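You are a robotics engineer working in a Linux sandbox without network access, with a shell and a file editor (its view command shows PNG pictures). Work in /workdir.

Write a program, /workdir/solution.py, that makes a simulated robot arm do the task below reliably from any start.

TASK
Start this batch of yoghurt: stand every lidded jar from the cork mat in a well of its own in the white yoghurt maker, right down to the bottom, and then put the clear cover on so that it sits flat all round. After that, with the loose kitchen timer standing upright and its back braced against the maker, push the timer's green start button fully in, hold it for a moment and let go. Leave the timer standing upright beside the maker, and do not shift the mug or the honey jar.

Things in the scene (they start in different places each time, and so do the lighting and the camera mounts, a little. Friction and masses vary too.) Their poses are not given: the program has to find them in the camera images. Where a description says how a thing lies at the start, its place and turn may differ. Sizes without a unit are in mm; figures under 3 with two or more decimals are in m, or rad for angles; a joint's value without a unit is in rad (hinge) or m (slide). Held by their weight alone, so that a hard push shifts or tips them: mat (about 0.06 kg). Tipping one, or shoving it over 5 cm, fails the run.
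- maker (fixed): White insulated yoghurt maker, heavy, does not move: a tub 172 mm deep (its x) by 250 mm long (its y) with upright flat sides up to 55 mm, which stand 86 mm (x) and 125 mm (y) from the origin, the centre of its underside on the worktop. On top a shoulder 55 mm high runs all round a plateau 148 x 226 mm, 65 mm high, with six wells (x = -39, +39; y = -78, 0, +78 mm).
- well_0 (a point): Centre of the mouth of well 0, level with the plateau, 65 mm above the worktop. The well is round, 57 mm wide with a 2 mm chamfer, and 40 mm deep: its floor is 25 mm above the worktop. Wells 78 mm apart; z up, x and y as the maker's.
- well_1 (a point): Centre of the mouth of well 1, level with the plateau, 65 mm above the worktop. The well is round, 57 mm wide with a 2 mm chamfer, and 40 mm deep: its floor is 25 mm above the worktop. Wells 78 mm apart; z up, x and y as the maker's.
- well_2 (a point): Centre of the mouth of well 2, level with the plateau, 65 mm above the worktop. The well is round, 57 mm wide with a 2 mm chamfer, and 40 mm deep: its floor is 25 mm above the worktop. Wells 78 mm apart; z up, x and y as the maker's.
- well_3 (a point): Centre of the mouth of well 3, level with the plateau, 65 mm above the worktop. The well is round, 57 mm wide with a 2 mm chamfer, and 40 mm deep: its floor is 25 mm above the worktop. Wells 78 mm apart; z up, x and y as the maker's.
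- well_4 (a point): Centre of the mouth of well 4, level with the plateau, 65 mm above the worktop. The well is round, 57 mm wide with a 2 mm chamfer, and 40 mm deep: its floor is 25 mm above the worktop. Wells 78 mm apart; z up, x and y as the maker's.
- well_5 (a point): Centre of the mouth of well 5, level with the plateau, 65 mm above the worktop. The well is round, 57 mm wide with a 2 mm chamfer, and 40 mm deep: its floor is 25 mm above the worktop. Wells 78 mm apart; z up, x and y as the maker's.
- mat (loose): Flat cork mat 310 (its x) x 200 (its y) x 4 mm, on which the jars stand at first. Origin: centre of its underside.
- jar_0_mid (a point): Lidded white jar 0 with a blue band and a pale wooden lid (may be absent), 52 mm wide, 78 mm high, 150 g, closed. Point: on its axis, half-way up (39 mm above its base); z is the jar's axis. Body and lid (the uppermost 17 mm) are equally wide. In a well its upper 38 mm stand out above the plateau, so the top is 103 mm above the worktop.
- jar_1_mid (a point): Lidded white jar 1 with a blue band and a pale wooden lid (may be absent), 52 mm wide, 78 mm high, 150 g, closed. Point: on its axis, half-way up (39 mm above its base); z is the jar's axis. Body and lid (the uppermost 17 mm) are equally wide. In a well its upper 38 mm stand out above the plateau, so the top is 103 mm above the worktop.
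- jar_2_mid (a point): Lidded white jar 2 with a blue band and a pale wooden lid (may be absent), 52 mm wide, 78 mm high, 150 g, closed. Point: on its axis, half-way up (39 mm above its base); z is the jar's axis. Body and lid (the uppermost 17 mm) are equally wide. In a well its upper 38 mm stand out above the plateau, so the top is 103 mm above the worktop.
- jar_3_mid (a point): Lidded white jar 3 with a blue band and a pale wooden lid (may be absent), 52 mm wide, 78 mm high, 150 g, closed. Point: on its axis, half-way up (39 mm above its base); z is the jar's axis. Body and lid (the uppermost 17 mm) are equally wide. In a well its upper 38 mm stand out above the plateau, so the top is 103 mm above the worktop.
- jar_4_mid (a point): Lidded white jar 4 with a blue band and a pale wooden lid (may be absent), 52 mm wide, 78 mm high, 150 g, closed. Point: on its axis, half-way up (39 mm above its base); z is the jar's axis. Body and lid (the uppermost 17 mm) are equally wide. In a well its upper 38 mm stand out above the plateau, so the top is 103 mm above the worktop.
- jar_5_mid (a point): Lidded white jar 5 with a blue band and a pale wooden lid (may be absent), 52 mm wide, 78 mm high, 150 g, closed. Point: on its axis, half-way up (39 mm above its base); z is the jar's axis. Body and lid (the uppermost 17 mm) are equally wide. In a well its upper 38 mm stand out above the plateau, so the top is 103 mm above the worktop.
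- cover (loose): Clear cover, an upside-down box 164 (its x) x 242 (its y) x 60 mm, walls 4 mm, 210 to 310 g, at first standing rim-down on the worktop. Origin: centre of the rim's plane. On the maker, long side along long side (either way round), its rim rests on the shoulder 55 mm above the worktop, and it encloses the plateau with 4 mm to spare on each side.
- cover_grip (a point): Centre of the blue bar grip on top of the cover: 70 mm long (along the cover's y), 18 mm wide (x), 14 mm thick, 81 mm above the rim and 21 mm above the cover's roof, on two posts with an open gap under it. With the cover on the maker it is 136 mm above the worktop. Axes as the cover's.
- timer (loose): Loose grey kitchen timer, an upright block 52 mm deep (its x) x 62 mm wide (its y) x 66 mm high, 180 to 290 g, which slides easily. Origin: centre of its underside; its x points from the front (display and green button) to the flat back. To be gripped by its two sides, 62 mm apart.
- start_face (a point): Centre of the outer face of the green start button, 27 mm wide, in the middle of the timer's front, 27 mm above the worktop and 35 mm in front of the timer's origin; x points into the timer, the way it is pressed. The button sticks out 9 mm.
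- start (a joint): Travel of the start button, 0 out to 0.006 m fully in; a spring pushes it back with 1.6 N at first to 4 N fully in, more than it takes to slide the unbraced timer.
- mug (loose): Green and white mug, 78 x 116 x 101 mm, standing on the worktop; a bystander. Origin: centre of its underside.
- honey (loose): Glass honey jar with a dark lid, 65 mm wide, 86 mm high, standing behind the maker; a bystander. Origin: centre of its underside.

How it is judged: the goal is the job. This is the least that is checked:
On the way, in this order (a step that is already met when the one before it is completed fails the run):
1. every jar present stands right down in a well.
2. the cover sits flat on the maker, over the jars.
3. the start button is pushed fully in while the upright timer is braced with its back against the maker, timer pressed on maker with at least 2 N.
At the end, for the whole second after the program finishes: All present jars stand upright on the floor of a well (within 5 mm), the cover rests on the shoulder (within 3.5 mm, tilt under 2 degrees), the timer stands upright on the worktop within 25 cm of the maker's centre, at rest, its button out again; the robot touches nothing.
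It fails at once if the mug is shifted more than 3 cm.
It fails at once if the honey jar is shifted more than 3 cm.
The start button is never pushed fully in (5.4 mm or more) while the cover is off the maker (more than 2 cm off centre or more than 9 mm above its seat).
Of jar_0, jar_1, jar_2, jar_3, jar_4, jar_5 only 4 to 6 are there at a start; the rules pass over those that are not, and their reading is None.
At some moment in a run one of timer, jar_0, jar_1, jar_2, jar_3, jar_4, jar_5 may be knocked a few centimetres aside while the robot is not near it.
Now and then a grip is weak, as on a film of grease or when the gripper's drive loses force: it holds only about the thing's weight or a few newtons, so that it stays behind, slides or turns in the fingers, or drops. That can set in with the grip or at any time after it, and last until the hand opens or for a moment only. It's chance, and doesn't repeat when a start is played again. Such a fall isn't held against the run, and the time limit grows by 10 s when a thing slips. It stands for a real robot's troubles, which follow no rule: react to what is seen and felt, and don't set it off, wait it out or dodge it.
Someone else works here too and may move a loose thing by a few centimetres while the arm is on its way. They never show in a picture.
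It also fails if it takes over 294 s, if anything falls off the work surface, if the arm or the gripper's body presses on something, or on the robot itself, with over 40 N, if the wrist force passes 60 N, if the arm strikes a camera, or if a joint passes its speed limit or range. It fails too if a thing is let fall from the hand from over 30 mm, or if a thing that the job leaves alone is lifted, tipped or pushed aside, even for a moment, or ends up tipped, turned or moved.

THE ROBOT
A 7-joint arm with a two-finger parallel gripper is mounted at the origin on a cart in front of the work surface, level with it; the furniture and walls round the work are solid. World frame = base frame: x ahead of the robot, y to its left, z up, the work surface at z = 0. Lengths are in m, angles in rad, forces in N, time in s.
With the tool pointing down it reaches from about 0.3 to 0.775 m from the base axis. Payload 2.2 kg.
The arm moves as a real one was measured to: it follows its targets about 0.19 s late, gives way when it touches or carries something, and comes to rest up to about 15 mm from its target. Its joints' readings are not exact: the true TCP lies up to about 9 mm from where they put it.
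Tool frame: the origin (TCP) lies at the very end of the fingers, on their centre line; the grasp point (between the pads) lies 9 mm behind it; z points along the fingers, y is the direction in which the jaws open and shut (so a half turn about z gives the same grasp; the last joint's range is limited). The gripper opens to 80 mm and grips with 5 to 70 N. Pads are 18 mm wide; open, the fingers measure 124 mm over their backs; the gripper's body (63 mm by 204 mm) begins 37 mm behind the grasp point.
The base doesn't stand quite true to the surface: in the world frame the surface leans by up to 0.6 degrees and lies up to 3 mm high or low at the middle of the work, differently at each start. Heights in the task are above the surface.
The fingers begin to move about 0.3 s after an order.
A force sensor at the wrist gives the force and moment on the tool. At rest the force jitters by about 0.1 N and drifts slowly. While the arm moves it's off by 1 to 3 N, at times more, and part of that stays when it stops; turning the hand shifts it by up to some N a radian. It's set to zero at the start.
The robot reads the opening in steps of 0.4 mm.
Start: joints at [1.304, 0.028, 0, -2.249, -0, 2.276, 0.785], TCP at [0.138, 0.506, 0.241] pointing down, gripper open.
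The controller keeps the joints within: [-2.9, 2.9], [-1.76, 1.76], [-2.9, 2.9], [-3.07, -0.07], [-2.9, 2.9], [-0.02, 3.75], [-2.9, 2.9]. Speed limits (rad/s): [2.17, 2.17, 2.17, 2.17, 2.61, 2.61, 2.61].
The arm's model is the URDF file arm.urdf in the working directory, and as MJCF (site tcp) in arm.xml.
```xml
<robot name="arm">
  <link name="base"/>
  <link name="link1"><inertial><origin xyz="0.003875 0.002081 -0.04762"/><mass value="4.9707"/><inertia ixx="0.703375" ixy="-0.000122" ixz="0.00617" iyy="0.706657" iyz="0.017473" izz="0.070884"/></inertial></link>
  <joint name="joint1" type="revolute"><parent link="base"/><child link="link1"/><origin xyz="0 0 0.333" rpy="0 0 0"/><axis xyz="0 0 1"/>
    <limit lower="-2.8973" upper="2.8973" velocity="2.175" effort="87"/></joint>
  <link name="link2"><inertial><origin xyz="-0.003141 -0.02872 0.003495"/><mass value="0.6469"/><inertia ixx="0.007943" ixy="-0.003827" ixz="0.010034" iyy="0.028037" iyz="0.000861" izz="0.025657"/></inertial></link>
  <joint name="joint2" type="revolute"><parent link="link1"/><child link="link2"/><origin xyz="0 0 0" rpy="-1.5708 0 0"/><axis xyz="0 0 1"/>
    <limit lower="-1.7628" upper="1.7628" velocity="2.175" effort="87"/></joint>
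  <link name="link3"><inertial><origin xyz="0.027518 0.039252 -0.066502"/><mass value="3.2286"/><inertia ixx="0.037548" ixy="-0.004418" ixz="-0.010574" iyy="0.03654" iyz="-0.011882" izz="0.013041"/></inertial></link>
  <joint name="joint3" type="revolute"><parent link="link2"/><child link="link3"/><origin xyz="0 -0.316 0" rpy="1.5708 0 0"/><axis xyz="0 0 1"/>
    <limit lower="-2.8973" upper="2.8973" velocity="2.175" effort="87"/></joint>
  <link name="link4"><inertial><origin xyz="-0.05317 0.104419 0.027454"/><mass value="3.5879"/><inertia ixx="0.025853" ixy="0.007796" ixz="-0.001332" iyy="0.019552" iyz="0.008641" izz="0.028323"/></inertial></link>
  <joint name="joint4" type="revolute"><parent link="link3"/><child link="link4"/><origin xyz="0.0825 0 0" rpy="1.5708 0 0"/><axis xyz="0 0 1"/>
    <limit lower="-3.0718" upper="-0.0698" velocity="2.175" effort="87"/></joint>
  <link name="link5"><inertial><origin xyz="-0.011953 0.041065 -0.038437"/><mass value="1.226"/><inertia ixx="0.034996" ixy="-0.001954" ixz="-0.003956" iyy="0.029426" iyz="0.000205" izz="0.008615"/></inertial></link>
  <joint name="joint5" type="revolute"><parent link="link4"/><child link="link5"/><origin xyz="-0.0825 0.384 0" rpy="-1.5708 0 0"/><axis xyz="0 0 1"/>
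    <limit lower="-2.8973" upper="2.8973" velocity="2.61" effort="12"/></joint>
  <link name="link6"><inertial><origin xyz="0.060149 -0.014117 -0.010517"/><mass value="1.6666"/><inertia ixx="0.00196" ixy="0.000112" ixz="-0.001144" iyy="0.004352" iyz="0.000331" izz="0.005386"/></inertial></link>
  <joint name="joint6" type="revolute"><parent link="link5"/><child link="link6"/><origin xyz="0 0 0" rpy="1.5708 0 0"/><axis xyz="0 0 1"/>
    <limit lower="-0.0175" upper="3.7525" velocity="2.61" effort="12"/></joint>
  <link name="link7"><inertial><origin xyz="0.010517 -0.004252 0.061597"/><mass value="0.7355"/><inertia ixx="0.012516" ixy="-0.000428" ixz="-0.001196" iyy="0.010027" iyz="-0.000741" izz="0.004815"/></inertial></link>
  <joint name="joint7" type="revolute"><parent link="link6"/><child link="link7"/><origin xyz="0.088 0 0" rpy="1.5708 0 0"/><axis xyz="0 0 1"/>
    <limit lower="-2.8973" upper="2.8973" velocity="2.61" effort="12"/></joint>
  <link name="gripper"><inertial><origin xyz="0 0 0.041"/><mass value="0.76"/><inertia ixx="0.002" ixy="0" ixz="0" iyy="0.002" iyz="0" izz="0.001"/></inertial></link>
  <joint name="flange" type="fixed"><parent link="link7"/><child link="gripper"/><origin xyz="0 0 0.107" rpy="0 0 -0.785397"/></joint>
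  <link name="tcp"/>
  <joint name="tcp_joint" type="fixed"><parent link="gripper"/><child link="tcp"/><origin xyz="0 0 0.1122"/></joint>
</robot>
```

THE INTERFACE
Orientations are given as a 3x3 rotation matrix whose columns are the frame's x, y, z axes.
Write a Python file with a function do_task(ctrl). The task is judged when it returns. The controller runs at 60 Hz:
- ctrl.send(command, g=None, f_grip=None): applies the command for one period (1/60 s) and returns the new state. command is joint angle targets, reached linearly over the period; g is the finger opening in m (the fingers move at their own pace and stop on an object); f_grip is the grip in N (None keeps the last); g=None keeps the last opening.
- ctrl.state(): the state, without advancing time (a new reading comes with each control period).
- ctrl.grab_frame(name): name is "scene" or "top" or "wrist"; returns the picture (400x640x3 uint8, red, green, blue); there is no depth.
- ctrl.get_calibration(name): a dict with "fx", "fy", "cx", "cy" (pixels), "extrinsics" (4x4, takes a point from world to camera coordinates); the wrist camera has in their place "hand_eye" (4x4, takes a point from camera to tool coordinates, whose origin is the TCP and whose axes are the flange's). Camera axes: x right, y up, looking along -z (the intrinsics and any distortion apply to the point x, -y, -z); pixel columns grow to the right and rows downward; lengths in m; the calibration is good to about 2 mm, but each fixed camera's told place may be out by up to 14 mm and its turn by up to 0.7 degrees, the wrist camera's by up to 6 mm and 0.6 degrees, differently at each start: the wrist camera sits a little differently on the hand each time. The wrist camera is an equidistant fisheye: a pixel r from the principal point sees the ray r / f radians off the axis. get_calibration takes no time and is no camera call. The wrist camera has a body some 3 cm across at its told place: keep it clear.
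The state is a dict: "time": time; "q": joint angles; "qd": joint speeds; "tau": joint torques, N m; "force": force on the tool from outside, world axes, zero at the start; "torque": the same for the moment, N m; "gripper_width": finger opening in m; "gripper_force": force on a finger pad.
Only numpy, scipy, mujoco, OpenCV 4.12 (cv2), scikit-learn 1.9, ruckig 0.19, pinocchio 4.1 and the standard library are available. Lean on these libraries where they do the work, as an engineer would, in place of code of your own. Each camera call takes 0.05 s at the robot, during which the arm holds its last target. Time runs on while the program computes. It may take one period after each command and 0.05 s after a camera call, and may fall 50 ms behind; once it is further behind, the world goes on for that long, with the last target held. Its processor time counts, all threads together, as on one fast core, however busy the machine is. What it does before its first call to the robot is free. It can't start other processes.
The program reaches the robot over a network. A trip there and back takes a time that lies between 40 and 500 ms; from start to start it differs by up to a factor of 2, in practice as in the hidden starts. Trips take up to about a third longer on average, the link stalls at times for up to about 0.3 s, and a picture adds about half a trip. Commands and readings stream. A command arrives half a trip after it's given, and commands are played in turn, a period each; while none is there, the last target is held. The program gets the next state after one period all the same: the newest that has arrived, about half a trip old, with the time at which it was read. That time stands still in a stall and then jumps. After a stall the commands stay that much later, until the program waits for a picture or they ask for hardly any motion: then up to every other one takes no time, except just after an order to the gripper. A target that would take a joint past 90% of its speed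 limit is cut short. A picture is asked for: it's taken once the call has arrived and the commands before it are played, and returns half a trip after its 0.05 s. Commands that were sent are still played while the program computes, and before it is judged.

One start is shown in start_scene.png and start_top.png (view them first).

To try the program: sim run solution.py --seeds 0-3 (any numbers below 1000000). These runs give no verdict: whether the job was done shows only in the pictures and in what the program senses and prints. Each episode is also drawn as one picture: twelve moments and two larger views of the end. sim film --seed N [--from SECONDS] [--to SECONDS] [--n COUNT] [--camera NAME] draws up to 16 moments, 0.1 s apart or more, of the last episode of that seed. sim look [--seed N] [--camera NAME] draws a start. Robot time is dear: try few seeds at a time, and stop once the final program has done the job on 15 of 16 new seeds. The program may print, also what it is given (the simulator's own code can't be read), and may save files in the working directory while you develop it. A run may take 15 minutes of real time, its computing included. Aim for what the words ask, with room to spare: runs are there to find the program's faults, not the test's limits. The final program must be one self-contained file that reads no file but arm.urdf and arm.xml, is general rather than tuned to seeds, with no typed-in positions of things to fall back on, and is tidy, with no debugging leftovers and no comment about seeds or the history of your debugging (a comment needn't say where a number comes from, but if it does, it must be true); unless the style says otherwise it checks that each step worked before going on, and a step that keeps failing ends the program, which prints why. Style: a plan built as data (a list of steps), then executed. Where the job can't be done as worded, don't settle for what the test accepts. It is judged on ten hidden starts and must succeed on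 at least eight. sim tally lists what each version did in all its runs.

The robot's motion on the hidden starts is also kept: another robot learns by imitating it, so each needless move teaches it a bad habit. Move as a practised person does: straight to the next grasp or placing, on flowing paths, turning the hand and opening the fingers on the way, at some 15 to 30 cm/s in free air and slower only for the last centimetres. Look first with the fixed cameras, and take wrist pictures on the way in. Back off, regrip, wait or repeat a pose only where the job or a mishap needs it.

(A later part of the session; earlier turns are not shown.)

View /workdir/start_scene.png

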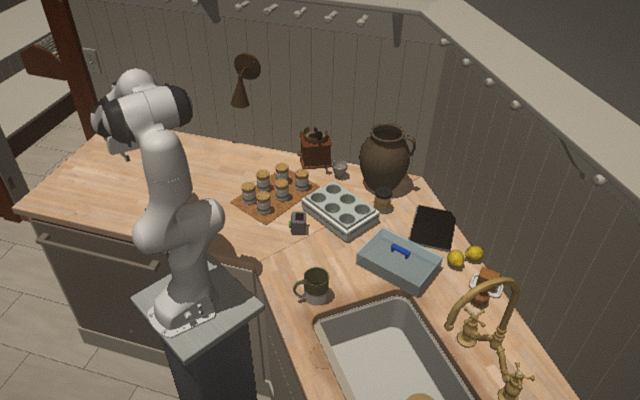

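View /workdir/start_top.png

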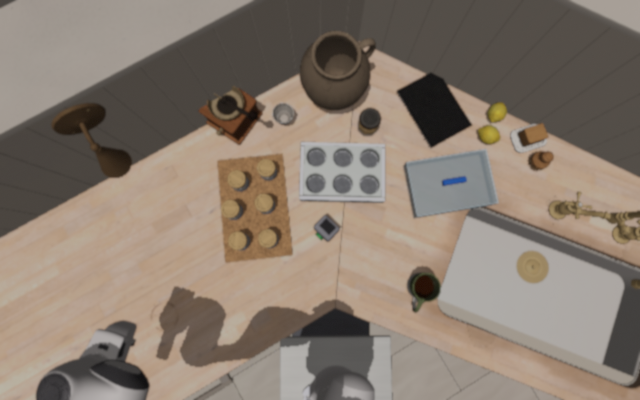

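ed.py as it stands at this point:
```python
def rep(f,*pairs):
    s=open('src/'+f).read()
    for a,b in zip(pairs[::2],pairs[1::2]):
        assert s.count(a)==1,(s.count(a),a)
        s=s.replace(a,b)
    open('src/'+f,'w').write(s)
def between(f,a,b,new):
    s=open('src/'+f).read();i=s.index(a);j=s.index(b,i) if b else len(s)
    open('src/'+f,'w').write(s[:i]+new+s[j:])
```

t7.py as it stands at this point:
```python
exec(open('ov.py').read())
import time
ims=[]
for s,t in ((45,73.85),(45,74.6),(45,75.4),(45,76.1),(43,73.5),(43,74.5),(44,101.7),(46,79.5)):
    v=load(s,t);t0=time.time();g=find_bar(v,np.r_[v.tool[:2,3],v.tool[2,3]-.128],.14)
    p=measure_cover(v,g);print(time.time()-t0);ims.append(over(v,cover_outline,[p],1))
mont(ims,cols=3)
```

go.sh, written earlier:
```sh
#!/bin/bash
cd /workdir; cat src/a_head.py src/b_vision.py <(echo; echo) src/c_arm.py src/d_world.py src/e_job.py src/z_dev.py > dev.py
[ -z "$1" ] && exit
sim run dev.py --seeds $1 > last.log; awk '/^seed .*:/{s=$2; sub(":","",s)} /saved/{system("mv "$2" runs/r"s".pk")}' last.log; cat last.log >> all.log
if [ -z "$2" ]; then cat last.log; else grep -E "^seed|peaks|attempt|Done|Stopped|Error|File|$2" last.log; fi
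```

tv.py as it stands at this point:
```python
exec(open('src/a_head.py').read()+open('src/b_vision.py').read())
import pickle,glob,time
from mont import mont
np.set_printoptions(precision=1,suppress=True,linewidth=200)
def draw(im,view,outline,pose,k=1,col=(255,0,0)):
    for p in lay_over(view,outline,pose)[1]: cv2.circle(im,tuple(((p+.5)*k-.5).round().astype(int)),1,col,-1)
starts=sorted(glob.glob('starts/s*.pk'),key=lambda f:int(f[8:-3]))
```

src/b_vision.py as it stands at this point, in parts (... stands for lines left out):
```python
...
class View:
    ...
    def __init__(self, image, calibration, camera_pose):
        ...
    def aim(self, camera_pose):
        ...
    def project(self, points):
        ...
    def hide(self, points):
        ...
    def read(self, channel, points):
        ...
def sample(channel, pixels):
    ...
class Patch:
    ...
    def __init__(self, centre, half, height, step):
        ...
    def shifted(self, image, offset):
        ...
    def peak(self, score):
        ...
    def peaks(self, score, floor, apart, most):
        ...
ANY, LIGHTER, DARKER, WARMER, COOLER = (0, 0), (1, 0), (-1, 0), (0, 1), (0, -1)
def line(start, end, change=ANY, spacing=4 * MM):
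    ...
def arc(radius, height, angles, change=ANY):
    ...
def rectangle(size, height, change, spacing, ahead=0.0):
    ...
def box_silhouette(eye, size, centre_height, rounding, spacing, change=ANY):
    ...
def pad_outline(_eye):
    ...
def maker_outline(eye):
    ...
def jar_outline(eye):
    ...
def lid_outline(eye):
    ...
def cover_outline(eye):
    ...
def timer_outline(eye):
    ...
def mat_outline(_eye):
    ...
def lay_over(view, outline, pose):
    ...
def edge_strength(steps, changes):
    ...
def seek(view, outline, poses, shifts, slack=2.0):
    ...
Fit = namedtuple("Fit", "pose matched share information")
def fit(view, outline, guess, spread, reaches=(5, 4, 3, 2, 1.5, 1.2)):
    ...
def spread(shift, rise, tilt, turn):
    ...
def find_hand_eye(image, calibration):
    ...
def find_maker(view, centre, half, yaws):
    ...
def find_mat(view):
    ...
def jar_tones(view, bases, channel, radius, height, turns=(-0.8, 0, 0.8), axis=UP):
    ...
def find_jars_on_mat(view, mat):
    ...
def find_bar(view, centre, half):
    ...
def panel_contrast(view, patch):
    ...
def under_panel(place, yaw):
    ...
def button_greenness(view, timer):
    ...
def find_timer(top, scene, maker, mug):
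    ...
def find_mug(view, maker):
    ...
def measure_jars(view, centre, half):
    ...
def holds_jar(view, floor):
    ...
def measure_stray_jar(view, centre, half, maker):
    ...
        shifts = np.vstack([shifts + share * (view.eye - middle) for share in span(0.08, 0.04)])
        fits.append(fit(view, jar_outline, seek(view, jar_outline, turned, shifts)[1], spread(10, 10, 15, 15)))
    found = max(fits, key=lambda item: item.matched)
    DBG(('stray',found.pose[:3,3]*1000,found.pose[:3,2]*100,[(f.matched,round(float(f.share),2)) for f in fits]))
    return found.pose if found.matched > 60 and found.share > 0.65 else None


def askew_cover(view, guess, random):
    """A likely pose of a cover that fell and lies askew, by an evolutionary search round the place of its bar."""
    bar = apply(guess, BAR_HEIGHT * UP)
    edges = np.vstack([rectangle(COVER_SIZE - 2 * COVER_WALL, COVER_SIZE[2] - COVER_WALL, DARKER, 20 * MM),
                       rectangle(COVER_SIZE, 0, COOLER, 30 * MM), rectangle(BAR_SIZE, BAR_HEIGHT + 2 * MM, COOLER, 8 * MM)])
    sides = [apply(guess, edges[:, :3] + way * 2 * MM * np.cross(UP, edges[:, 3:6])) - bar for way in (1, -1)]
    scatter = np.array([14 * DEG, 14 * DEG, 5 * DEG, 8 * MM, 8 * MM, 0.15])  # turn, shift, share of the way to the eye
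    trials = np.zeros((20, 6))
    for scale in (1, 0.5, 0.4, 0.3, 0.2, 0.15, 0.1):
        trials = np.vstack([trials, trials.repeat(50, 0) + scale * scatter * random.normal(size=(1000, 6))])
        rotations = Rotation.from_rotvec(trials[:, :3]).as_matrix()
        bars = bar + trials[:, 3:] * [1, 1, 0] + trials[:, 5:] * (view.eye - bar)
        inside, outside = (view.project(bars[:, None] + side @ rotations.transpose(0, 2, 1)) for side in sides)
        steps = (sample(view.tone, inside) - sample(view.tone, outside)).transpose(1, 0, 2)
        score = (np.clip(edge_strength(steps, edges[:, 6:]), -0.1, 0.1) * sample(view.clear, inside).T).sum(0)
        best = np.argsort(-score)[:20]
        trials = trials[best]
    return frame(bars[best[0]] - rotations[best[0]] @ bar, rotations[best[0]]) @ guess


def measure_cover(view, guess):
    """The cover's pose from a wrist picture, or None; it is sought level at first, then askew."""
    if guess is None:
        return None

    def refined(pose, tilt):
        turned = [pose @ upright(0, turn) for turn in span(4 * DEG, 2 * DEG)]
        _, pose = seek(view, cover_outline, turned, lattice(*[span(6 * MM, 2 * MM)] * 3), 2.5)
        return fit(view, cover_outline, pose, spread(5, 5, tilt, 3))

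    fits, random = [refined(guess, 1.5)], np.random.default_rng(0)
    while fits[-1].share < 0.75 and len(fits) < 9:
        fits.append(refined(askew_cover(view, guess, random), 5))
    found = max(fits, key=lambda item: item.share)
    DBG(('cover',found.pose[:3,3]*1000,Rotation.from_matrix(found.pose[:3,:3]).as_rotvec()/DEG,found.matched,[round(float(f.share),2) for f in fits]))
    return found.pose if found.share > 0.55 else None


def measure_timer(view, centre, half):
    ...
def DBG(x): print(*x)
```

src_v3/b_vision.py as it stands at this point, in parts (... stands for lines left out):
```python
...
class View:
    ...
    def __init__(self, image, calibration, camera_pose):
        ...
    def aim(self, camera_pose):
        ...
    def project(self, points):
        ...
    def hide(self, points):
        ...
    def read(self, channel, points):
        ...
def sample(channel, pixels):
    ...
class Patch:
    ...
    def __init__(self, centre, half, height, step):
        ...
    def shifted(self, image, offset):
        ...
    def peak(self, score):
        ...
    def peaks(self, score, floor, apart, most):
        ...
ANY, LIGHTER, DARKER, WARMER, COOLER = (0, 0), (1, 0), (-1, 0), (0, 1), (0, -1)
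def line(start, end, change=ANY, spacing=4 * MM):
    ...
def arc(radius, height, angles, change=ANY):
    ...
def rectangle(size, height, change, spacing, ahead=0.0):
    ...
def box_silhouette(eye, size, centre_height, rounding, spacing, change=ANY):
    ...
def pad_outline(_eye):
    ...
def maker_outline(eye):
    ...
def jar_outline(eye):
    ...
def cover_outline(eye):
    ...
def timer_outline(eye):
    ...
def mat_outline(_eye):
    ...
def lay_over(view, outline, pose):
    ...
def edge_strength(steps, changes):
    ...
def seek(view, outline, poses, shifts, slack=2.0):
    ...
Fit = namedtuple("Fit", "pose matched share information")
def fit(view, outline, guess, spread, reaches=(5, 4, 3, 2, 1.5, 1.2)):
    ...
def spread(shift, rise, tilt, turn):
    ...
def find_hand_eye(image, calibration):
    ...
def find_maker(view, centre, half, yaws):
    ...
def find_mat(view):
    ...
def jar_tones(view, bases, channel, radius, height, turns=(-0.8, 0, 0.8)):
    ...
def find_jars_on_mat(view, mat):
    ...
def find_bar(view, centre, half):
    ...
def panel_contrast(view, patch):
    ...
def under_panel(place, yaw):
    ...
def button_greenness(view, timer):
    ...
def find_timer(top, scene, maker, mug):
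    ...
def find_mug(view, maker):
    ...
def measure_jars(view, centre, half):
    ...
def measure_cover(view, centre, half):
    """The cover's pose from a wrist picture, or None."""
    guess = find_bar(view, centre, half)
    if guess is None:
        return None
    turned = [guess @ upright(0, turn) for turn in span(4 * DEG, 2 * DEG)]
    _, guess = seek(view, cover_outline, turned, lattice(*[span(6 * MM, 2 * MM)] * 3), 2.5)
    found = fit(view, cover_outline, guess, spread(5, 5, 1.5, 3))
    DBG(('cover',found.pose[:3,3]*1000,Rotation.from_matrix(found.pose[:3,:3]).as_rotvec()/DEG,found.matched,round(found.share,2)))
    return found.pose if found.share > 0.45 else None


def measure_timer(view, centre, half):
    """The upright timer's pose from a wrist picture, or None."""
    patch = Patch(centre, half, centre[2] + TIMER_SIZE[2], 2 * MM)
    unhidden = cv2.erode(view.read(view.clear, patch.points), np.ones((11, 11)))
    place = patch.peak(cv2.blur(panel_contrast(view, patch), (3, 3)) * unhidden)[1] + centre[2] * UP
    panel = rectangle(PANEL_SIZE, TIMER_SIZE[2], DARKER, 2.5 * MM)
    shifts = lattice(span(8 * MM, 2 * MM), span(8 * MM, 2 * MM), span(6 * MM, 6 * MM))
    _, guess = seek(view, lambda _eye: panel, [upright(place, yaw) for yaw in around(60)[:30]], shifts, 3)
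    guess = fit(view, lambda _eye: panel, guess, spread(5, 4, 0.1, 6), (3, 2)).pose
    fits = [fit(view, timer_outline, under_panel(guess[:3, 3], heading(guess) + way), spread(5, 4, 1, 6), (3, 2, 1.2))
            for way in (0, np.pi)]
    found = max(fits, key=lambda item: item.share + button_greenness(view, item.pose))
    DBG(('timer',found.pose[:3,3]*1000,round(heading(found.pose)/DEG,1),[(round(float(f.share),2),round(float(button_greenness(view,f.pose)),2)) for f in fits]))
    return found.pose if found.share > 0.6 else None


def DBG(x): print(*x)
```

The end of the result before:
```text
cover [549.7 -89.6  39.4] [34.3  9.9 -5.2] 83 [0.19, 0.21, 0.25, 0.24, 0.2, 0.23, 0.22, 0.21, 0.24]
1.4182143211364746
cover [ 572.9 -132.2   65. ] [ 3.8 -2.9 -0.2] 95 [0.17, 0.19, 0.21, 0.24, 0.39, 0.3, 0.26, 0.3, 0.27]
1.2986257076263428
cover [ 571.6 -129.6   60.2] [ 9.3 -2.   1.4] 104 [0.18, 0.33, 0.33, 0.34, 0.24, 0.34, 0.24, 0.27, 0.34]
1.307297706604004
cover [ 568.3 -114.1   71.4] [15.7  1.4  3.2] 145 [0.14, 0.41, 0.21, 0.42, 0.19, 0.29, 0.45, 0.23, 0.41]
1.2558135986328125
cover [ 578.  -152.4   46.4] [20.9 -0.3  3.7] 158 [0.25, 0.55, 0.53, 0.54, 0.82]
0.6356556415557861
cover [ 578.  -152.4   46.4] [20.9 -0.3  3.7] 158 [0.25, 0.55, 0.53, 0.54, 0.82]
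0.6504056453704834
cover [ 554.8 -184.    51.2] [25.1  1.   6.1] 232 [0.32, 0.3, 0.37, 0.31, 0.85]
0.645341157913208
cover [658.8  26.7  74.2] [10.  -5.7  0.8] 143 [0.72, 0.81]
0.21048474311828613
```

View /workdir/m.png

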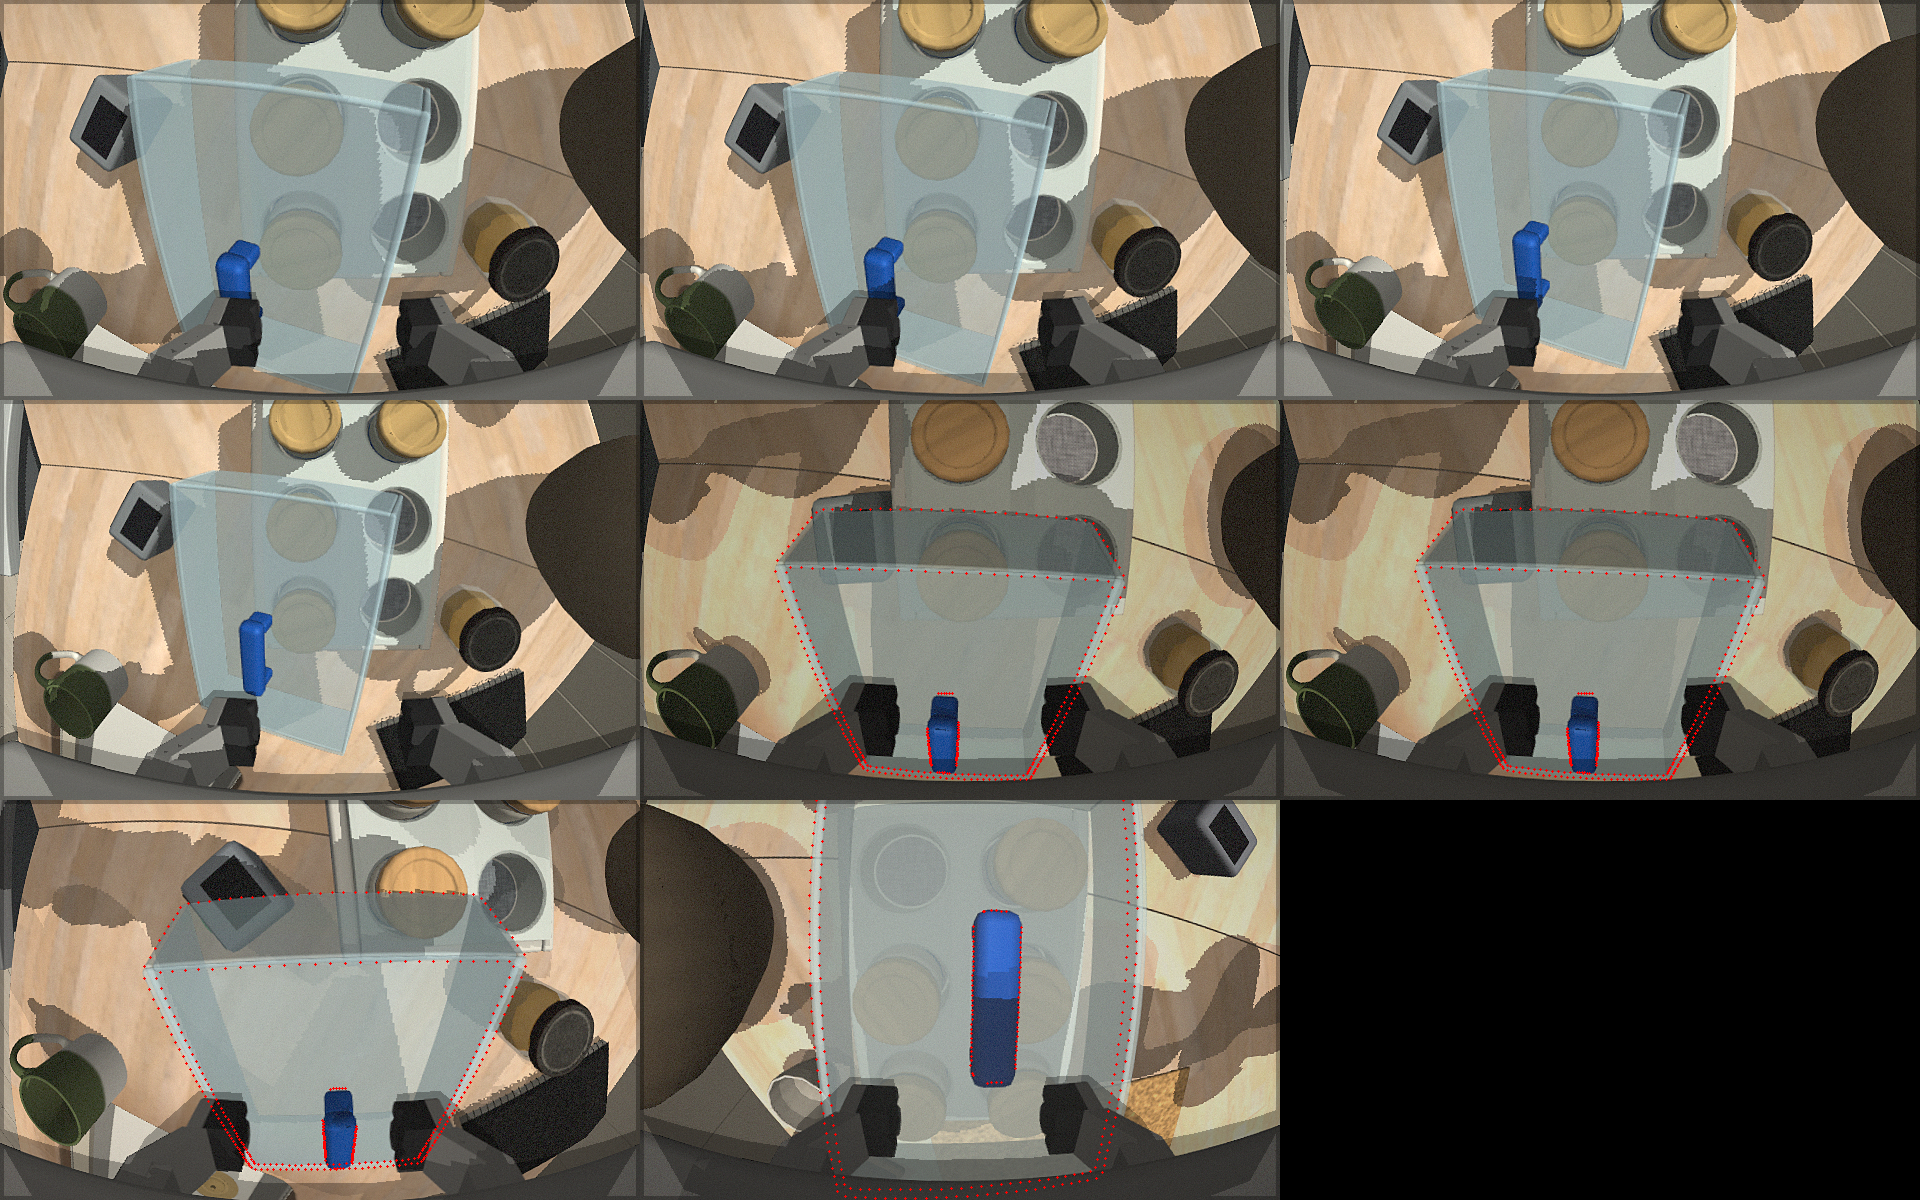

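```bash
cd /workdir && cat > t11.py <<'E'
exec(open('ov.py').read())
import inspect
src=open('src/b_vision.py').read();src=src[src.index('def askew_cover'):src.index('def measure_timer')]
def DBG(x):R.append(max(x[-1]))
V=[load(s,t) for s,t in ((45,73.85),(45,74.6),(45,75.4),(45,76.1),(43,73.5),(44,101.7),(46,79.5))]
rim='rectangle(COVER_SIZE, 0, COOLER, 30 * MM), '
for name,s in dict(none=src.replace(rim,''),top=src.replace(rim,'rectangle(COVER_SIZE, 0.06, COOLER, 20 * MM), '),
   topw=src.replace(rim,'rectangle(COVER_SIZE, 0.06, COOLER, 20 * MM), ').replace('way * 2 * MM','way * 3 * MM'),
   topw5=src.replace(rim,'rectangle(COVER_SIZE, 0.06, COOLER, 12 * MM), ').replace('way * 2 * MM','way * 4 * MM'),
   topany=src.replace(rim,'rectangle(COVER_SIZE, 0.06, ANY, 20 * MM), ').replace('way * 2 * MM','way * 3 * MM')).items():
    exec(s);R=[]
    for v in V: measure_cover(v,find_bar(v,np.r_[v.tool[:2,3],v.tool[2,3]-.128],.14))
    print(name,R)
E
python t11.py
```

```text
none [0.25, 0.27, 0.34, 0.45, 0.55, 0.85, 0.95]
top [0.39, 0.5, 0.59, 0.61, 0.55, 0.85, 0.95]
topw [0.58, 0.5, 0.59, 0.61, 0.55, 0.49, 0.95]
topw5 [0.58, 0.54, 0.59, 0.61, 0.55, 0.47, 0.95]
topany [0.26, 0.34, 0.35, 0.46, 0.53, 0.51, 0.72]
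```

```bash
cd /workdir && python - <<'E'
from ed import *
rep('b_vision.py','rectangle(COVER_SIZE, 0, COOLER, 30 * MM), ','rectangle(COVER_SIZE, COVER_SIZE[2], COOLER, 20 * MM),\n                       ','way * 2 * MM','way * 2.5 * MM')
between('b_vision.py','    def refined(pose, tilt)','    found = max(fits, key=lambda item: item.share)\n    DBG((\'cover','''    turned = [guess @ upright(0, turn) for turn in span(4 * DEG, 2 * DEG)]
    _, level = seek(view, cover_outline, turned, lattice(*[span(6 * MM, 2 * MM)] * 3), 2.5)
    fits, random = [fit(view, cover_outline, level, spread(5, 5, 1.5, 3))], np.random.default_rng(0)
    while fits[-1].share < 0.75 and len(fits) < 9:
        pose = askew_cover(view, guess, random)
        along_ray = span(0.16, 0.01)[:, None] * (view.eye - apply(pose, BAR_HEIGHT * UP))
        shifts = (along_ray[:, None] + lattice(*[span(6 * MM, 2 * MM)] * 2, [0])).reshape(-1, 3)
        fits.append(fit(view, cover_outline, seek(view, cover_outline, [pose], shifts, 2.5)[1], spread(15, 15, 8, 8),
                        (8, 6, 5, 4, 3, 2, 1.5, 1.2)))
''')
E
./go.sh; python t7.py
```

```text
cover [ 586.9 -129.    49.5] [ 12.  -15.7   1.1] 136 [0.19, 0.21, 0.58, 0.58, 0.37, 0.58, 0.27, 0.58, 0.25]
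1.4876630306243896
cover [ 587.1 -129.1   49.5] [ 12.  -15.7   1.1] 137 [0.17, 0.38, 0.5, 0.5, 0.32, 0.5, 0.5, 0.5, 0.5]
1.3277475833892822
cover [ 586.2 -129.3   47.8] [ 12.1 -15.2   0.8] 185 [0.18, 0.33, 0.59, 0.59, 0.59, 0.34, 0.59, 0.59, 0.59]
1.3393077850341797
cover [ 586.5 -129.1   48.1] [ 12.1 -15.2   0.7] 197 [0.14, 0.41, 0.42, 0.61, 0.5, 0.41, 0.41, 0.42, 0.61]
1.387976884841919
cover [ 576.7 -131.6   54.5] [20.9 -0.5  3.8] 121 [0.25, 0.47, 0.5, 0.55, 0.55, 0.55, 0.54, 0.54, 0.55]
1.3929553031921387
cover [ 576.7 -131.6   54.5] [20.9 -0.5  3.8] 121 [0.25, 0.47, 0.5, 0.55, 0.55, 0.55, 0.54, 0.54, 0.55]
1.519883394241333
cover [ 554.8 -184.    51.2] [25.1  1.   6.1] 232 [0.32, 0.42, 0.44, 0.85]
0.6036970615386963
cover [655.2  26.   78.4] [ 9.9 -2.7  1.1] 166 [0.72, 0.95]
0.2296898365020752
```

```bash
cd /workdir && python - <<'E'
from ed import *
rep('b_vision.py','found.pose if found.share > 0.55 else None','found.pose if found.share > 0.48 else None')
E
EXTRA=src/y_drop.py ./go.sh 42,45,47,48 | grep -vE "^    (jar|  kf|maker|timer \[|grasp|well|held|lower|seat) " | cut -c1-170
```

```text
seed 42: ran (121.47 s, 4.1 s of it while the program computed)
  peaks (forces smoothed over 0.04 s; joint_speed as a share of its limit): {'wrist_N': 16.18, 'joint_speed': 0.71}; upsets: ['jar_1 knocked at 32.0 s']
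  printed:
    late/early (0.01, True) (0.015, True)
    0.4 Step(action='load_jar', arguments=(3,))
       induced drop 5.7 [603.   15.7 139.5]
    6.4 s: it slipped from the fingers
    6.4 Step(action='find_jar', arguments=(array([ 0.6, -0.1,  0.1]),))
    7.9 Step(action='load_jar', arguments=(3,))
    13.5 Step(action='load_jar', arguments=(4,))
    17.7 s: the grip is weak
    17.7 Step(action='load_jar', arguments=(4,))
    24.2 Step(action='load_jar', arguments=(5,))
       induced drop 29.5 [587.9  30.4 142.7]
    30.4 s: it slipped from the fingers
    30.4 Step(action='find_jar', arguments=(array([0.6, 0. , 0.1]),))
    31.5 Step(action='load_jar', arguments=(5,))
    31.5 Step(action='load_jar', arguments=(0,))
       induced drop 35.1 [441.6 106.4 134.1]
    35.8 s: it slipped from the fingers
    35.8 Step(action='find_jar', arguments=(array([ 0.5, -0. ,  0.1]),))
    36.9 Step(action='load_jar', arguments=(0,))
    45.1 Step(action='load_jar', arguments=(1,))
    47.6 s: the jar is not where it stood
    47.6 Step(action='find_jar', arguments=(array([0.5, 0.3, 0. ]),))
    stray [471.8  64.5  20.3] [ 11.4  98.2 -15.3] [(37, 0.28), (20, 0.21), (21, 0.2), (34, 0.26), (28, 0.21), (16, 0.12), (26, 0.2), (26, 0.2)]
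    stray [431.5  30.   29.6] [-99.7  -7.1   1.8] [(111, 0.86), (113, 0.88), (31, 0.23), (33, 0.25), (54, 0.41), (25, 0.19), (35, 0.27), (34, 0.26)]
    fallen grip [ 399.6   27.7   21.2 3212.5    0.     0. ] 0.08
    53.2 Step(action='load_jar', arguments=(1,))
    56.1 s: the jar is laid in the open
    56.1 Step(action='find_jar', arguments=(array([0.4, 0. , 0. ]),))
    stray [430.4  44.   28.2] [-87.2  48.8   4.1] [(120, 0.91), (121, 0.92), (42, 0.32), (121, 0.92), (36, 0.27), (36, 0.27), (36, 0.27), (33, 0.25)]
    fallen grip [ 382.8   70.6   22.3 2631.7 -395.5    0. ] 0.08
    61.3 Step(action='load_jar', arguments=(1,))
    78.4 Step(action='load_jar', arguments=(2,))
    85.7 Step(action='check_mat', arguments=())
    88.0 Step(action='put_cover_on', arguments=())
    cover [ 581.9 -347.6   -0.6] [ 0.3 -0.1  6.4] 202 [1.0]
       induced drop 90.3 [ 576.9 -296.3  180.8]
    91.0 s: put_cover_on, attempt 1: it slipped from the fingers
    91.0 Step(action='put_cover_on', arguments=())
    cover [ 559.3 -187.4   52.5] [17.9 -0.1  2.4] 147 [0.24, 0.51, 0.51, 0.51, 0.51, 0.51, 0.51, 0.51, 0.51]
    cover [556.2 -59.3  60.6] [2.9 0.1 4.6] 227 [0.99]
    99.8 s: put_cover_on, attempt 2: the cover does not sit flat
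    99.8 Step(action='put_cover_on', arguments=())
    cover [556.3 -58.8  60.6] [2.8 0.1 4.6] 200 [0.99]
    cover [554.  -46.9  55.9] [ 0.3 -0.   4. ] 176 [1.0]
    107.6 Step(action='brace_timer', arguments=())
    timer move (array([ 395.7, -207.8,   42. ,  523.6,  244.3,    0. ]), 0.015, True)
    timer move (array([ 398.3, -204.4,   42.5,  636.3,  244.3,    0. ]), 0.015, True)
       induced drop 111.2 [ 408.2 -162.7   56.2]
    timer down [-2.1 -0.4  0.   4.8 11.1 44.8] [-6.5  0.1  3.4]
    113.8 Step(action='press_start', arguments=())
    press gap 2.156065154462372 -60.2518538706362 2.5630751377671666
    press 10.448289684228147 6.7625790762815905 [  8.5   2.   -0.2  -2.6 -10.1  -0.9]
    119.6 Step(action='check_timer', arguments=())
    final gap -2.1710531045920356 -0.001288249305912022
    Done after 120 s.
    saved runs/75502260.pk
seed 45: ran (121.3 s, 4.7 s of it while the program computed)
  peaks (forces smoothed over 0.04 s; joint_speed as a share of its limit): {'wrist_N': 20.51, 'joint_speed': 0.61}; upsets: ['timer knocked at 41.7 s']
  printed:
    late/early (0.015, True) (0.015, True)
    0.6 Step(action='load_jar', arguments=(5,))
       induced drop 6.0 [654.1  51.1 139.6]
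    8.8 s: load_jar, attempt 1: the jar caught on the well's rim
    8.8 Step(action='load_jar', arguments=(5,))
    14.3 s: the jar is not where it stood
    14.3 Step(action='find_jar', arguments=(array([0.4, 0.1, 0. ]),))
    stray [615.1 361.   -8.2] [-56.6 -55.8  60.7] [(19, 0.35), (86, 0.68), (28, 0.21), (29, 0.22), (32, 0.24), (16, 0.39), (37, 0.28), (21, 0.16)]
    fallen grip [584.2 330.6  18.4 778.7 308.3   0. ] 0.08
    21.9 s: find_jar, attempt 1: the fingers closed to 0 mm, not 52 mm
    21.9 Step(action='find_jar', arguments=(array([0.4, 0.1, 0. ]),))
    24.0 Step(action='load_jar', arguments=(5,))
    30.8 Step(action='load_jar', arguments=(0,))
    38.9 Step(action='load_jar', arguments=(1,))
       induced drop 43.2 [428.9 167.7 103.1]
    43.9 s: it slipped from the fingers
    43.9 Step(action='find_jar', arguments=(array([0.5, 0.1, 0.1]),))
    stray [447.3 -97.5  12.6] [-87.8  42.7  21.6] [(23, 0.17), (33, 0.25), (29, 0.22), (37, 0.28), (36, 0.28), (27, 0.2), (28, 0.21), (36, 0.27)]
    46.6 Step(action='load_jar', arguments=(1,))
    50.0 s: the grip is weak
    50.0 Step(action='load_jar', arguments=(1,))
    56.2 Step(action='load_jar', arguments=(2,))
       induced drop 60.4 [479.  252.2  94.8]
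    61.1 s: it slipped from the fingers
    61.1 Step(action='find_jar', arguments=(array([0.5, 0.1, 0.1]),))
    stray [493.3 107.7  23.5] [  7.8 -99.7   0.5] [(114, 0.86), (66, 0.5), (39, 0.3), (66, 0.5), (35, 0.27), (25, 0.22), (27, 0.2), (28, 0.21)]
    fallen grip [ 494.9   86.7   15.1 1649.1 -349.1    0. ] 0.08
    65.5 Step(action='load_jar', arguments=(2,))
    69.0 s: the jar is laid in the open
    69.0 Step(action='find_jar', arguments=(array([0.5, 0.3, 0. ]),))
    stray [462.4 304.1  25.3] [ 48.3 -87.5   3.4] [(73, 0.55), (72, 0.55), (107, 0.81), (105, 0.8), (106, 0.8), (22, 0.3), (23, 0.32), (19, 0.33)]
    fallen grip [ 488.6  256.4   19.  2074.7  402.2    0. ] 0.08
    74.2 Step(action='load_jar', arguments=(2,))
    90.5 Step(action='check_mat', arguments=())
    92.8 Step(action='put_cover_on', arguments=())
    cover [ 595.8 -360.2   -0. ] [0.1 0.  9.7] 196 [0.95]
       induced drop 95.4 [ 578.5 -225.2  196.3]
    96.1 s: put_cover_on, attempt 1: it slipped from the fingers
    96.1 Step(action='put_cover_on', arguments=())
    cover [ 586.2 -128.5   48.8] [ 11.8 -16.    2.5] 125 [0.15, 0.37, 0.52, 0.52, 0.23, 0.24, 0.27, 0.52, 0.21]
    cover [629.2 -40.8  54.7] [ 0.2 -0.   7.1] 208 [0.96]
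    105.5 Step(action='brace_timer', arguments=())
    timer move (array([ 449.2,  -16. ,   42. , 2618. , -244.3,    0. ]), 0.01, True)
    timer [436.  -58.2   0.7] -30.9 [(0.74, -0.41), (0.94, 0.57)]
    timer move (array([ 433.5,  -56.8,   42.7, 2602. , -244.3,    0. ]), 0.015, True)
    timer [436.3 -58.5   0.3] -31.0 [(0.66, -0.41), (0.95, 0.57)]
    timer move (array([ 433.8,  -56.9,   42.3, 2599.7, -244.3,    0. ]), 0.015, True)
       induced drop 109.9 [468.3 -56.2  55.7]
    timer down [-0.2  1.3  0.   6.7 15.6 -7. ] [-8.2  0.2  3. ]
    112.7 Step(action='press_start', arguments=())
    press gap 0.0936693672519695 1.2982696251173516 -0.3961314651879326
    press 11.56694412862396 6.840804890138619 [ 6.5  1.  -0.2 -1.  12.2  1.2]
    118.1 Step(action='check_timer', arguments=())
    timer [458.  -63.3   8.4] -94.4 [(0.25, -0.05), (0.25, 0.03)]
    118.3 s: check_timer, attempt 1: the timer is not seen
    118.3 Step(action='check_timer', arguments=())
    timer [458.7 -62.9   8. ] -94.0 [(0.2, -0.05), (0.24, 0.03)]
    118.6 s: check_timer, attempt 2: the timer is not seen
    118.6 Step(action='check_timer', arguments=())
    timer [462.8 -59.6   4.3] -83.2 [(0.25, -0.0), (0.31, 0.03)]
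    118.9 s: check_timer, attempt 3: the timer is not seen
    118.9 Step(action='check_timer', arguments=())
    timer [458.5 -62.9   8.3] -94.4 [(0.24, -0.06), (0.22, 0.03)]
    119.2 s: check_timer, attempt 4: the timer is not seen
    119.2 Step(action='check_timer', arguments=())
    timer [458.9 -62.9   8.2] -94.2 [(0.24, -0.06), (0.23, 0.03)]
    119.7 s: check_timer, attempt 5: the timer is not seen
    Stopped: check_timer keeps failing.
    saved runs/68947698.pk
seed 47: ran (108.44 s, 11.6 s of it while the program computed)
  peaks (forces smoothed over 0.04 s; joint_speed as a share of its limit): {'wrist_N': 6.83, 'joint_speed': 0.59}; upsets: ['jar_0 knocked at 62.7 s']
  printed:
    late/early (0.015, True) (0.015, True)
    0.5 Step(action='load_jar', arguments=(4,))
       induced drop 5.3 [570.4 303.5  65. ]
    5.5 s: the grip is weak
    5.5 Step(action='load_jar', arguments=(4,))
    13.5 Step(action='load_jar', arguments=(5,))
    21.0 Step(action='load_jar', arguments=(0,))
       induced drop 25.5 [486.   64.4 128.8]
    26.2 s: it slipped from the fingers
    26.2 Step(action='find_jar', arguments=(array([ 0.6, -0.1,  0.1]),))
    stray [552.2 -34.1  87.9] [ 86.  -51.    2.4] [(100, 0.76), (9, 0.17), (69, 0.52), (16, 0.22), (23, 0.26), (13, 0.19), (20, 0.15), (101, 0.77)]
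    fallen grip [ 579.7  -50.5   79.7 2606.    -0.     0. ] 0.08
    30.4 Step(action='load_jar', arguments=(0,))
    33.5 s: the jar is laid in the open
    33.5 Step(action='find_jar', arguments=(array([0.4, 0.1, 0. ]),))
    stray [367.5  53.   22.7] [ 86.5 -50.2   1.5] [(104, 0.79), (43, 0.33), (69, 0.52), (71, 0.54), (38, 0.29), (105, 0.8), (28, 0.21), (28, 0.21)]
    fallen grip [ 414.4   25.8   15.3 2615.2  421.4    0. ] 0.08
    38.5 Step(action='load_jar', arguments=(0,))
    39.4 s: the grip is weak
    39.4 Step(action='find_jar', arguments=(array([0.4, 0.1, 0. ]),))
    stray [368.3  52.4  19.8] [ 86.4 -50.1   3.8] [(105, 0.8), (65, 0.49), (43, 0.33), (64, 0.48), (36, 0.27), (106, 0.8), (26, 0.2), (107, 0.81)]
    fallen grip [ 415.5   25.1   13.7 2616.1  398.8    0. ] 0.08
    44.7 Step(action='load_jar', arguments=(0,))
    61.4 Step(action='load_jar', arguments=(1,))
       induced drop 66.2 [529.4 168.8 132.8]
    67.6 s: it slipped from the fingers
    67.6 Step(action='find_jar', arguments=(array([0.6, 0. , 0.1]),))
    stray [579.2  13.6  89.6] [-37.1  50.1  78.2] [(41, 0.31), (43, 0.33), (57, 0.43), (55, 0.42), (6, 0.1), (63, 0.48), (36, 0.27), (12, 0.12)]
    stray [619.5  33.5  69.5] [-97.8  19.5   8. ] [(16, 0.38), (15, 0.23), (22, 0.22), (18, 0.31), (31, 0.44), (14, 0.11), (28, 0.51), (20, 0.15)]
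    stray [410.8 180.    6.3] [27.5 65.  70.8] [(26, 0.36), (26, 0.2), (34, 0.26), (19, 0.14), (2, 0.04), (20, 0.16), (23, 0.21), (27, 0.2)]
    stray [ 578.2 -148.1  124.1] [ 12.6  79.8 -58.9] [(30, 0.23), (46, 0.47), (27, 0.26), (31, 0.23), (34, 0.26), (17, 0.15), (29, 0.25), (27, 0.2)]
    75.8 s: find_jar, attempt 1: a jar is missing
    75.8 Step(action='find_jar', arguments=(array([0.6, 0. , 0.1]),))
    stray [ 565.2 -145.   124.9] [ 11.6  80.7 -57.9] [(33, 0.52), (14, 0.26), (26, 0.3), (23, 0.28), (25, 0.26), (21, 0.17), (20, 0.18), (16, 0.18)]
    stray [583.   29.2  78.3] [ 68.4 -44.2 -58. ] [(53, 0.47), (11, 0.32), (28, 0.21), (34, 0.26), (39, 0.3), (30, 0.23), (37, 0.28), (26, 0.2)]
    stray [638.3 277.1 -30.6] [-87.2 -10.3  47.8] [(20, 0.25), (23, 0.17), (30, 0.23), (21, 0.16), (18, 0.14), (8, 0.17), (25, 0.19), (23, 0.17)]
    stray [741.5 -88.8  28.1] [-19.8  12.6  97.2] [(46, 0.47), (25, 0.19), (40, 0.3), (32, 0.26), (34, 0.26), (32, 0.24), (61, 0.52), (27, 0.24)]
    83.5 s: find_jar, attempt 2: a jar is missing
    83.5 Step(action='find_jar', arguments=(array([0.6, 0. , 0.1]),))
    stray [710.  -74.2  -4.2] [20.6 -7.  97.6] [(13, 0.17), (16, 0.33), (28, 0.33), (26, 0.25), (27, 0.32), (19, 0.2), (21, 0.19), (12, 0.14)]
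    stray [619.2 187.3  26.1] [78.3 27.  56. ] [(11, 0.34), (29, 0.22), (25, 0.23), (27, 0.21), (26, 0.2), (23, 0.17), (32, 0.24), (31, 0.23)]
    stray [641.  276.4 -33.7] [-88.4 -11.7  45.2] [(16, 0.18), (25, 0.19), (20, 0.15), (32, 0.24), (18, 0.21), (13, 0.1), (6, 0.14), (32, 0.24)]
    stray [ 577.9 -151.2  118.6] [ 12.8  81.1 -57.1] [(42, 0.44), (34, 0.26), (26, 0.2), (28, 0.23), (32, 0.24), (34, 0.26), (28, 0.24), (22, 0.18)]
    91.0 s: find_jar, attempt 3: a jar is missing
    91.0 Step(action='find_jar', arguments=(array([0.6, 0. , 0.1]),))
    stray [726.2 -87.2  39.8] [-12.4  23.1  96.5] [(24, 0.27), (12, 0.32), (30, 0.34), (26, 0.27), (45, 0.44), (13, 0.15), (19, 0.21), (24, 0.19)]
    stray [582.6  29.3  78.8] [ 67.9 -44.5 -58.4] [(26, 0.2), (58, 0.49), (38, 0.29), (9, 0.28), (17, 0.13), (25, 0.23), (29, 0.27), (27, 0.2)]
    stray [418.1 426.6 -21.9] [ 33.8 -92.  -20.1] [(18, 0.19), (6, 0.16), (22, 0.17), (42, 0.32), (10, 0.14), (31, 0.23), (16, 0.17), (18, 0.14)]
    stray [ 571.7 -144.4  126.5] [ 13.1  80.1 -58.4] [(28, 0.21), (39, 0.42), (32, 0.27), (28, 0.21), (32, 0.27), (27, 0.24), (37, 0.28), (17, 0.18)]
    98.5 s: find_jar, attempt 4: a jar is missing
    98.5 Step(action='find_jar', arguments=(array([0.6, 0. , 0.1]),))
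    stray [713.  -85.1  -4.4] [17.5  7.3 98.2] [(11, 0.18), (16, 0.32), (24, 0.28), (28, 0.28), (28, 0.34), (12, 0.14), (22, 0.24), (24, 0.18)]
    stray [582.9  29.   77.5] [ 72.1 -43.7 -53.8] [(52, 0.5), (24, 0.18), (12, 0.31), (21, 0.19), (40, 0.3), (25, 0.33), (26, 0.2), (17, 0.15)]
    stray [639.5 277.1 -31.4] [-88.4 -11.6  45.3] [(18, 0.2), (20, 0.15), (31, 0.23), (29, 0.22), (21, 0.16), (12, 0.09), (16, 0.18), (26, 0.2)]
    stray [ 578.  -147.4  125.8] [ 12.8  79.5 -59.3] [(45, 0.47), (30, 0.23), (38, 0.31), (32, 0.24), (26, 0.2), (38, 0.49), (28, 0.21), (33, 0.27)]
    106.6 s: find_jar, attempt 5: a jar is missing
    Stopped: find_jar keeps failing.
    saved runs/80730465.pk
seed 48: ran (77.68 s, 1.41 s of it while the program computed)
  peaks (forces smoothed over 0.04 s; joint_speed as a share of its limit): {'wrist_N': 18.28, 'joint_speed': 0.53}; upsets: ['cover was moved 16 mm at 29.3 s']
  printed:
    late/early (0, False) (0.015, True)
    0.4 Step(action='look_at_maker', arguments=())
    timer [451.5   3.2  -1.6] -47.8 [(0.63, -0.2), (1.0, 0.18)]
    4.2 Step(action='brace_timer', arguments=())
    timer move (array([ 447.3,    7.7,   40.4, 2307.6,   -0. ,    0. ]), 0.015, True)
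    timer [452.8   4.7  -1.5] -47.4 [(0.64, -0.23), (0.93, 0.55)]
    timer move (array([ 448.7,    9.2,   40.4, 2313.6,   -0. ,    0. ]), 0.015, True)
       induced drop 7.7 [461.3   8.4  55. ]
    timer down [ -2.    0.7   0.    1.3  20.3 -88. ] [-8.4  0.3  4.1]
    11.0 Step(action='load_jar', arguments=(4,))
       induced drop 15.1 [633.4   9.6 138.5]
    15.8 s: it slipped from the fingers
    15.8 Step(action='find_jar', arguments=(array([ 0.7, -0. ,  0.1]),))
    16.9 Step(action='load_jar', arguments=(4,))
    16.9 Step(action='load_jar', arguments=(5,))
    24.1 Step(action='load_jar', arguments=(0,))
       induced drop 28.7 [534.4  -6.6 138.8]
    29.4 s: it slipped from the fingers
    29.4 Step(action='find_jar', arguments=(array([ 0.6, -0.1,  0.1]),))
    30.5 Step(action='load_jar', arguments=(0,))
    35.8 Step(action='load_jar', arguments=(1,))
       induced drop 40.3 [521.2 208.1 104.6]
    41.0 s: it slipped from the fingers
    41.0 Step(action='find_jar', arguments=(array([0.6, 0.1, 0.1]),))
    42.1 Step(action='load_jar', arguments=(1,))
    48.2 Step(action='load_jar', arguments=(2,))
    56.0 Step(action='check_mat', arguments=())
    58.4 Step(action='put_cover_on', arguments=())
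    cover [ 586.1 -339.9   -0.5] [-0.4 -0.4 -4.7] 173 [0.98]
       induced drop 61.3 [ 610.5 -133.9  192.9]
    62.1 s: put_cover_on, attempt 1: it slipped from the fingers
    62.1 Step(action='put_cover_on', arguments=())
    cover [621.3 -46.3  60.3] [ 1.4 -3.6  1.4] 181 [0.97]
    cover [621.1 -40.7  52.4] [-0.3 -0.3  3.9] 169 [0.98]
    68.8 Step(action='press_start', arguments=())
    timer [501.7   9.8  -2. ] -2.0 [(0.94, 0.47), (0.54, -0.19)]
    press gap 4.45966467141623 58.63899721214816 -5.697567002610073
    press 12.263208060367228 6.5346920611532795 [ 10.5  -0.5  -0.3  -1.5 -15.2  -1.1]
    75.9 Step(action='check_timer', arguments=())
    timer [504.1  13.6  -2.6] 3.9 [(0.94, 0.42), (0.61, -0.04)]
    final gap 1.7902070299600226 0.17330834647622642
    Done after 76 s.
    saved runs/66960401.pk
seed 42 drawn, picture: /workdir/pics/film_67_42.png
seed 45 drawn, picture: /workdir/pics/film_67_45.png
seed 47 drawn, picture: /workdir/pics/film_67_47.png
seed 48 drawn, picture: /workdir/pics/film_67_48.png
4 run
```

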